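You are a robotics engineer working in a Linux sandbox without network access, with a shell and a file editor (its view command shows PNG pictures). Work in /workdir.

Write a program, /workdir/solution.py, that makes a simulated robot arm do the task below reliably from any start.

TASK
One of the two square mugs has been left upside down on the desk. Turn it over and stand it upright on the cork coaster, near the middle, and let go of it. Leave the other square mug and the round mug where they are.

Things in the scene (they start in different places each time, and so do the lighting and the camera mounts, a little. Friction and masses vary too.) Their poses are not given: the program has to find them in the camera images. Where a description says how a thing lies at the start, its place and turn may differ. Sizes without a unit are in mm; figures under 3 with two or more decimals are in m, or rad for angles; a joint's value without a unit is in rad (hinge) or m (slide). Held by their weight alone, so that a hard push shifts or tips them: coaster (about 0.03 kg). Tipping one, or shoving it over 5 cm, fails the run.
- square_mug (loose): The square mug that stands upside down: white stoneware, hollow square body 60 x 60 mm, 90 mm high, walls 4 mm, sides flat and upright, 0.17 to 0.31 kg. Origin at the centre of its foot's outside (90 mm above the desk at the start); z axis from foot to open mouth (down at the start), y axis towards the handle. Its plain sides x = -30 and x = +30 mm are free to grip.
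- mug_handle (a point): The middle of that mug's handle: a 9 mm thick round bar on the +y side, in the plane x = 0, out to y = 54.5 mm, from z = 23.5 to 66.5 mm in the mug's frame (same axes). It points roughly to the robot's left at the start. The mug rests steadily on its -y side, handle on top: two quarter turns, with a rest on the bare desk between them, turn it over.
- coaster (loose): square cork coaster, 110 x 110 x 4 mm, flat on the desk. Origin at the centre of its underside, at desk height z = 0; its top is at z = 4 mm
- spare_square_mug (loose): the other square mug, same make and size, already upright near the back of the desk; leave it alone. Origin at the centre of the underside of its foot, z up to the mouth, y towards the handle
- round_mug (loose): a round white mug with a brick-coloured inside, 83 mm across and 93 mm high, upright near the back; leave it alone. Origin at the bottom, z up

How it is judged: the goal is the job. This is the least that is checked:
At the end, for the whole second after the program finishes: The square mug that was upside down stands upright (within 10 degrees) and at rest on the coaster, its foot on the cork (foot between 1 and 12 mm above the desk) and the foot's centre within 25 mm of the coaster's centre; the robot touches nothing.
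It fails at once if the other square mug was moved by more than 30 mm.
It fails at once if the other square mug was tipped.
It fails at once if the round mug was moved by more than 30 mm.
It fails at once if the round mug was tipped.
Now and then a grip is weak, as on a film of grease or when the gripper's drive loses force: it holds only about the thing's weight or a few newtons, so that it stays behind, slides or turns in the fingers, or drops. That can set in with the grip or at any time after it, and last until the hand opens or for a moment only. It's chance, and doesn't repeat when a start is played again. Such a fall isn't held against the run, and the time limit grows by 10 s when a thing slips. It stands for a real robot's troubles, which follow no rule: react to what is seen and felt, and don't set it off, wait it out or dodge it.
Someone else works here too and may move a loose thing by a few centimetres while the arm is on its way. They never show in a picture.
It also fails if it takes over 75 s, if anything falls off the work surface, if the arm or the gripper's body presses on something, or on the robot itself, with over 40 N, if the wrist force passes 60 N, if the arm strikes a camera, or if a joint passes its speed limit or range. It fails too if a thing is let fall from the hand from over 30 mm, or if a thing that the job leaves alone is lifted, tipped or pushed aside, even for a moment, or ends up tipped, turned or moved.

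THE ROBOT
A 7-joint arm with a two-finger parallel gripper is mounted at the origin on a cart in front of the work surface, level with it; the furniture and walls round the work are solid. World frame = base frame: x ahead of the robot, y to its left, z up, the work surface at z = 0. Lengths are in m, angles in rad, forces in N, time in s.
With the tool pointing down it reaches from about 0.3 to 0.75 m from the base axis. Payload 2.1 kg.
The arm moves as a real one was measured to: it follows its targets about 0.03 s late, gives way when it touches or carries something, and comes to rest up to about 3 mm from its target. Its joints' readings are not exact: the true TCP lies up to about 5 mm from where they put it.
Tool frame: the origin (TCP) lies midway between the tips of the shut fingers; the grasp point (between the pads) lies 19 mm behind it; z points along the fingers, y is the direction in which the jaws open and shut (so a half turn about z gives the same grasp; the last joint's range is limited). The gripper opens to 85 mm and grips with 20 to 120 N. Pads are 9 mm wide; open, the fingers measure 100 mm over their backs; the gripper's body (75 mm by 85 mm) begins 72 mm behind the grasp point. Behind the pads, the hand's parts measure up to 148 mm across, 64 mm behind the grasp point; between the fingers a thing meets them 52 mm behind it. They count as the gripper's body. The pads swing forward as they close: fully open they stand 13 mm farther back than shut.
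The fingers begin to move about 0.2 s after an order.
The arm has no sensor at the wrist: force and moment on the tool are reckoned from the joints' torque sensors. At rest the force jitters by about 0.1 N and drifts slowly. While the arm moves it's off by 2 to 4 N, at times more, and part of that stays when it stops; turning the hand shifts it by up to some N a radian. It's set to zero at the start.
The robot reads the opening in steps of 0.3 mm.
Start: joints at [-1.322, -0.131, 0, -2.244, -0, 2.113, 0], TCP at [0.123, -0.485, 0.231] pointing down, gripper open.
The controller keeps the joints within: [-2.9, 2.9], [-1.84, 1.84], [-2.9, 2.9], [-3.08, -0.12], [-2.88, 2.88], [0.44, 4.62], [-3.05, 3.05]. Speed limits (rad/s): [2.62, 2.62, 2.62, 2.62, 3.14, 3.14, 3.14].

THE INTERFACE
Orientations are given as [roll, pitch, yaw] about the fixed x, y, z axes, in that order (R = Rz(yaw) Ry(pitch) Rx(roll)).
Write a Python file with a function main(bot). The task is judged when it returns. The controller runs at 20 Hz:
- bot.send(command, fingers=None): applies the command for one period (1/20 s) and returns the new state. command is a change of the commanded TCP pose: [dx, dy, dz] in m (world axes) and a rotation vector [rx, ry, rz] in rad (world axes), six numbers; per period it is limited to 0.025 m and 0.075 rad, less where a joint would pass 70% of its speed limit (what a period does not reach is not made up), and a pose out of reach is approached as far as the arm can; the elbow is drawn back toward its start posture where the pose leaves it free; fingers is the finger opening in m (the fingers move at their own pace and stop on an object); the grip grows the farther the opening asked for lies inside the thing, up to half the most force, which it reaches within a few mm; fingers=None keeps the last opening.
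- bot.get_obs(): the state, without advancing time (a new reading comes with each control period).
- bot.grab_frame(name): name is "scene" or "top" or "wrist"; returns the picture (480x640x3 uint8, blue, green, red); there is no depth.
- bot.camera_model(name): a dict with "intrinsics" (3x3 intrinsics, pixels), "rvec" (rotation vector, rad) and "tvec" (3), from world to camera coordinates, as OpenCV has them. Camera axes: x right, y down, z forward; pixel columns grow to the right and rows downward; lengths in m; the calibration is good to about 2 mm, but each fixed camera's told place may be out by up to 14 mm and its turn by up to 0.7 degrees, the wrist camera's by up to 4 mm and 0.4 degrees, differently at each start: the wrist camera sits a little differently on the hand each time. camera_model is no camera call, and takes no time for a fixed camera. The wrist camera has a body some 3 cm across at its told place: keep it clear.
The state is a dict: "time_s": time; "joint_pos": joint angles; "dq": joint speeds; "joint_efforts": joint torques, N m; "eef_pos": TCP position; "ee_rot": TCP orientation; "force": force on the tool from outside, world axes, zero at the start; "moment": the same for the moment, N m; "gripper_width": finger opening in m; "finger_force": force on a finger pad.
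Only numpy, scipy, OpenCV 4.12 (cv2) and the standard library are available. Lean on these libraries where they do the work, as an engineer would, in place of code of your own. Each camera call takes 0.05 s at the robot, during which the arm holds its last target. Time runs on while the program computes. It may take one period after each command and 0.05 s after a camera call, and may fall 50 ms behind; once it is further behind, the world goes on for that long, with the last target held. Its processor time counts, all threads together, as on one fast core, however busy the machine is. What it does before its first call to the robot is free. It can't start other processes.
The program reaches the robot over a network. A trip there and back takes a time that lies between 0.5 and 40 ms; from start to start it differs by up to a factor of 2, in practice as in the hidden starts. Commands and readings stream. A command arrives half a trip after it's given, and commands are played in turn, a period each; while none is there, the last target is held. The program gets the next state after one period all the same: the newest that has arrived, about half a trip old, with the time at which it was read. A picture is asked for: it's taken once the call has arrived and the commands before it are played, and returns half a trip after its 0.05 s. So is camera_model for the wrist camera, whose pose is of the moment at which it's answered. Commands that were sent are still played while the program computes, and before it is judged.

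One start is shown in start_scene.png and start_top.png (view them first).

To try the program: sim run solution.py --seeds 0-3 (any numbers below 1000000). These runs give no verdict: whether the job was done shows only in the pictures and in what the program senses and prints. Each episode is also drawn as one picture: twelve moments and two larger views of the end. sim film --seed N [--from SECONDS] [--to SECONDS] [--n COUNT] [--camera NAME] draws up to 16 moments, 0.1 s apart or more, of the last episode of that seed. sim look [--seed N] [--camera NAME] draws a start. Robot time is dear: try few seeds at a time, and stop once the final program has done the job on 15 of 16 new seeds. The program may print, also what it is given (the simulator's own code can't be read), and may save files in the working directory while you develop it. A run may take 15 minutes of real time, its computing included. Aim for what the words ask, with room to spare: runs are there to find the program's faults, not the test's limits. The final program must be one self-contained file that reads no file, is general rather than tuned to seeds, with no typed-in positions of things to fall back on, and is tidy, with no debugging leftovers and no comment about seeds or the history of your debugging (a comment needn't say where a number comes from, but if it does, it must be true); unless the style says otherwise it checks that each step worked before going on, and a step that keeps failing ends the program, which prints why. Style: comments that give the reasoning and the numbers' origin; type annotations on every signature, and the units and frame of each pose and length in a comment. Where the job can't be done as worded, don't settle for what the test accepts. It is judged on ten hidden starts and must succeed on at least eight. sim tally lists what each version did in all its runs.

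View /workdir/start_scene.png

View /workdir/start_top.png

```bash
cd /workdir; ls -la; sim --help; sim run --help; sim look --help; sim film --help; nproc; python3 -V
```

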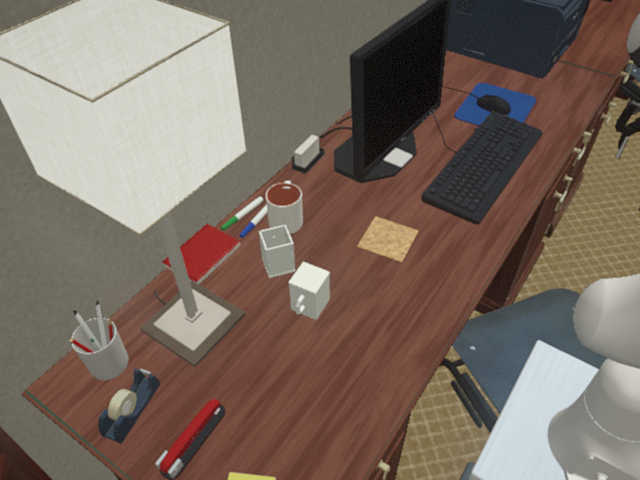

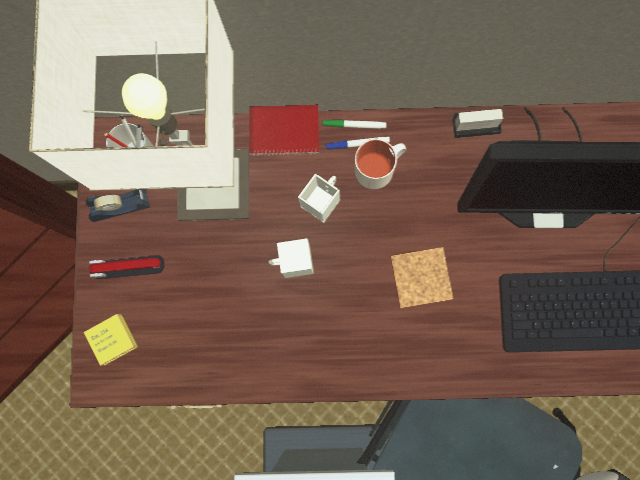

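```text
total 944
drwxr-xr-x  3 agent agent   4096 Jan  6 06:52 .
drwxr-xr-x 23 root  root    4096 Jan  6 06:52 ..
drwxr-xr-x  2 agent agent   4096 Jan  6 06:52 pics
-rw-r--r--  1 agent agent 491042 Jan  1  1970 start_scene.png
-rw-r--r--  1 agent agent 460940 Jan  1  1970 start_top.png
usage: sim [-h] {run,look,film,tally} ...

positional arguments:
  {run,look,film,tally}

options:
  -h, --help            show this help message and exit
usage: sim run [-h] [--seeds SEEDS] [--film] program

positional arguments:
  program

options:
  -h, --help     show this help message and exit
  --seeds SEEDS
  --film
usage: sim look [-h] [--seed SEED] [--camera CAMERA]

options:
  -h, --help       show this help message and exit
  --seed SEED
  --camera CAMERA
usage: sim film [-h] [--seed SEED] [--from START] [--to STOP] [--n N]
                [--camera CAMERA]

options:
  -h, --help       show this help message and exit
  --seed SEED
  --from START
  --to STOP
  --n N
  --camera CAMERA
4
Python 3.13.15
```

```bash
cd /workdir; for s in 1 2 3; do sim look --seed $s --camera top; done; sim look --seed 1 --camera wrist;  sim look --seed 1; ls pics; sim tally
```

```text
picture: /workdir/pics/look_1.png
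picture: /workdir/pics/look_2.png
picture: /workdir/pics/look_3.png
picture: /workdir/pics/look_4.png
picture: /workdir/pics/look_5.png
look_1.png
look_2.png
look_3.png
look_4.png
look_5.png
no runs yet
```

```bash
cd /workdir; mkdir -p d; cat > probe.py <<'E'
import numpy as np, cv2, pickle, time
def main(bot):
    o=bot.get_obs(); print(o)
    D={}
    for n in ("scene","top","wrist"):
        D[n]=(bot.grab_frame(n),bot.camera_model(n))
        print(n,D[n][1])
        R=cv2.Rodrigues(np.array(D[n][1]['rvec'],float))[0]
        print(-R.T@np.array(D[n][1]['tvec']).ravel(),R)
    D['obs']=o
    import glob
    k=len(glob.glob('/workdir/d/p*.pkl'))
    pickle.dump(D,open(f'/workdir/d/p{k}.pkl','wb'))
E
sim run probe.py --seeds 0-0; ls d
python3 -c "
import cv2,numpy as np
ims=[cv2.resize(cv2.imread(f'pics/look_{i}.png'),(640,480)) for i in (1,2,3,4)]
cv2.imwrite('d/m.png',np.vstack([np.hstack(ims[:2]),np.hstack(ims[2:])]));print(cv2.imread('pics/look_1.png').shape)"
```

View /workdir/d/m.png

```text
seed 0: ran (1.48 s)
  peaks (forces smoothed over 0.04 s; joint_speed as a share of its limit): {'wrist_N': 0.04, 'joint_speed': 0.0}
  printed:
    {'time_s': 0.0, 'joint_pos': array([-1.32200226e+00, -1.31528895e-01,  4.48503466e-06, -2.24583147e+00,
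           -7.02814412e-05,  2.11308334e+00,  4.34104248e-06]), 'dq': array([-7.82698761e-04, -4.53201967e-05, -7.44819305e-04,  2.69299610e-04,
            2.47311361e-04,  1.37451828e-03,  6.49846814e-05]), 'joint_efforts': array([-2.29610516e-02, -2.68457645e+01, -1.22960789e-01,  2.39523578e+01,
            6.89389663e-01,  2.59829422e+00,  1.16979436e-01]), 'eef_pos': array([ 0.12293555, -0.48393942,  0.23058735]), 'ee_rot': array([ 3.14153191e+00,  1.21924200e-03, -1.32196588e+00]), 'force': array([0., 0., 0.]), 'moment': array([-0.00190531, -0.00123242, -0.00286588]), 'finger_force': 0.0, 'gripper_width': 0.08547}
    scene {'intrinsics': array([[550.33072234,   0.        , 324.45639468],
           [  0.        , 550.33072234, 247.57264603],
           [  0.        ,   0.        ,   1.        ]]), 'rvec': array([ 0.77343386, -2.645218  ,  0.98469863]), 'tvec': array([0.42770926, 0.31234374, 0.9445429 ])}
    [0.13571096 0.54800221 0.92408399] [[-0.83890203 -0.54401589 -0.01703215]
     [-0.40045548  0.63811258 -0.65760759]
     [ 0.36861741 -0.54484773 -0.75316808]]
    top {'intrinsics': array([[682.86891726,   0.        , 333.81662235],
           [  0.        , 682.86891726, 244.54479786],
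           [  0.        ,   0.        ,   1.        ]]), 'rvec': array([ 2.14785742, -2.15421658,  0.14957076]), 'tvec': array([-0.03075317,  0.59811177,  1.31696313])}
    [ 0.41219971 -0.03008844  1.38645642] [[-0.00305164 -0.99999438  0.00138683]
     [-0.99059085  0.00283319 -0.13682743]
     [ 0.13682273 -0.00179133 -0.99059393]]
    wrist {'intrinsics': array([[436.83421244,   0.        , 319.99150021],
           [  0.        , 436.83421244, 244.33470405],
           [  0.        ,   0.        ,   1.        ]]), 'rvec': array([-2.88475279, -0.36114464, -0.04250041]), 'tvec': array([-0.02131113, -0.51591354,  0.28967548])}
    [ 0.12769636 -0.41529168  0.4021931 ] [[ 9.69143785e-01  2.46496020e-01 -1.92079715e-04]
     [ 2.39717159e-01 -9.42309401e-01  2.33642196e-01]
     [ 5.74108730e-02 -2.26478927e-01 -9.72322625e-01]]
1 run
p0.pkl
(480, 640, 3)
```

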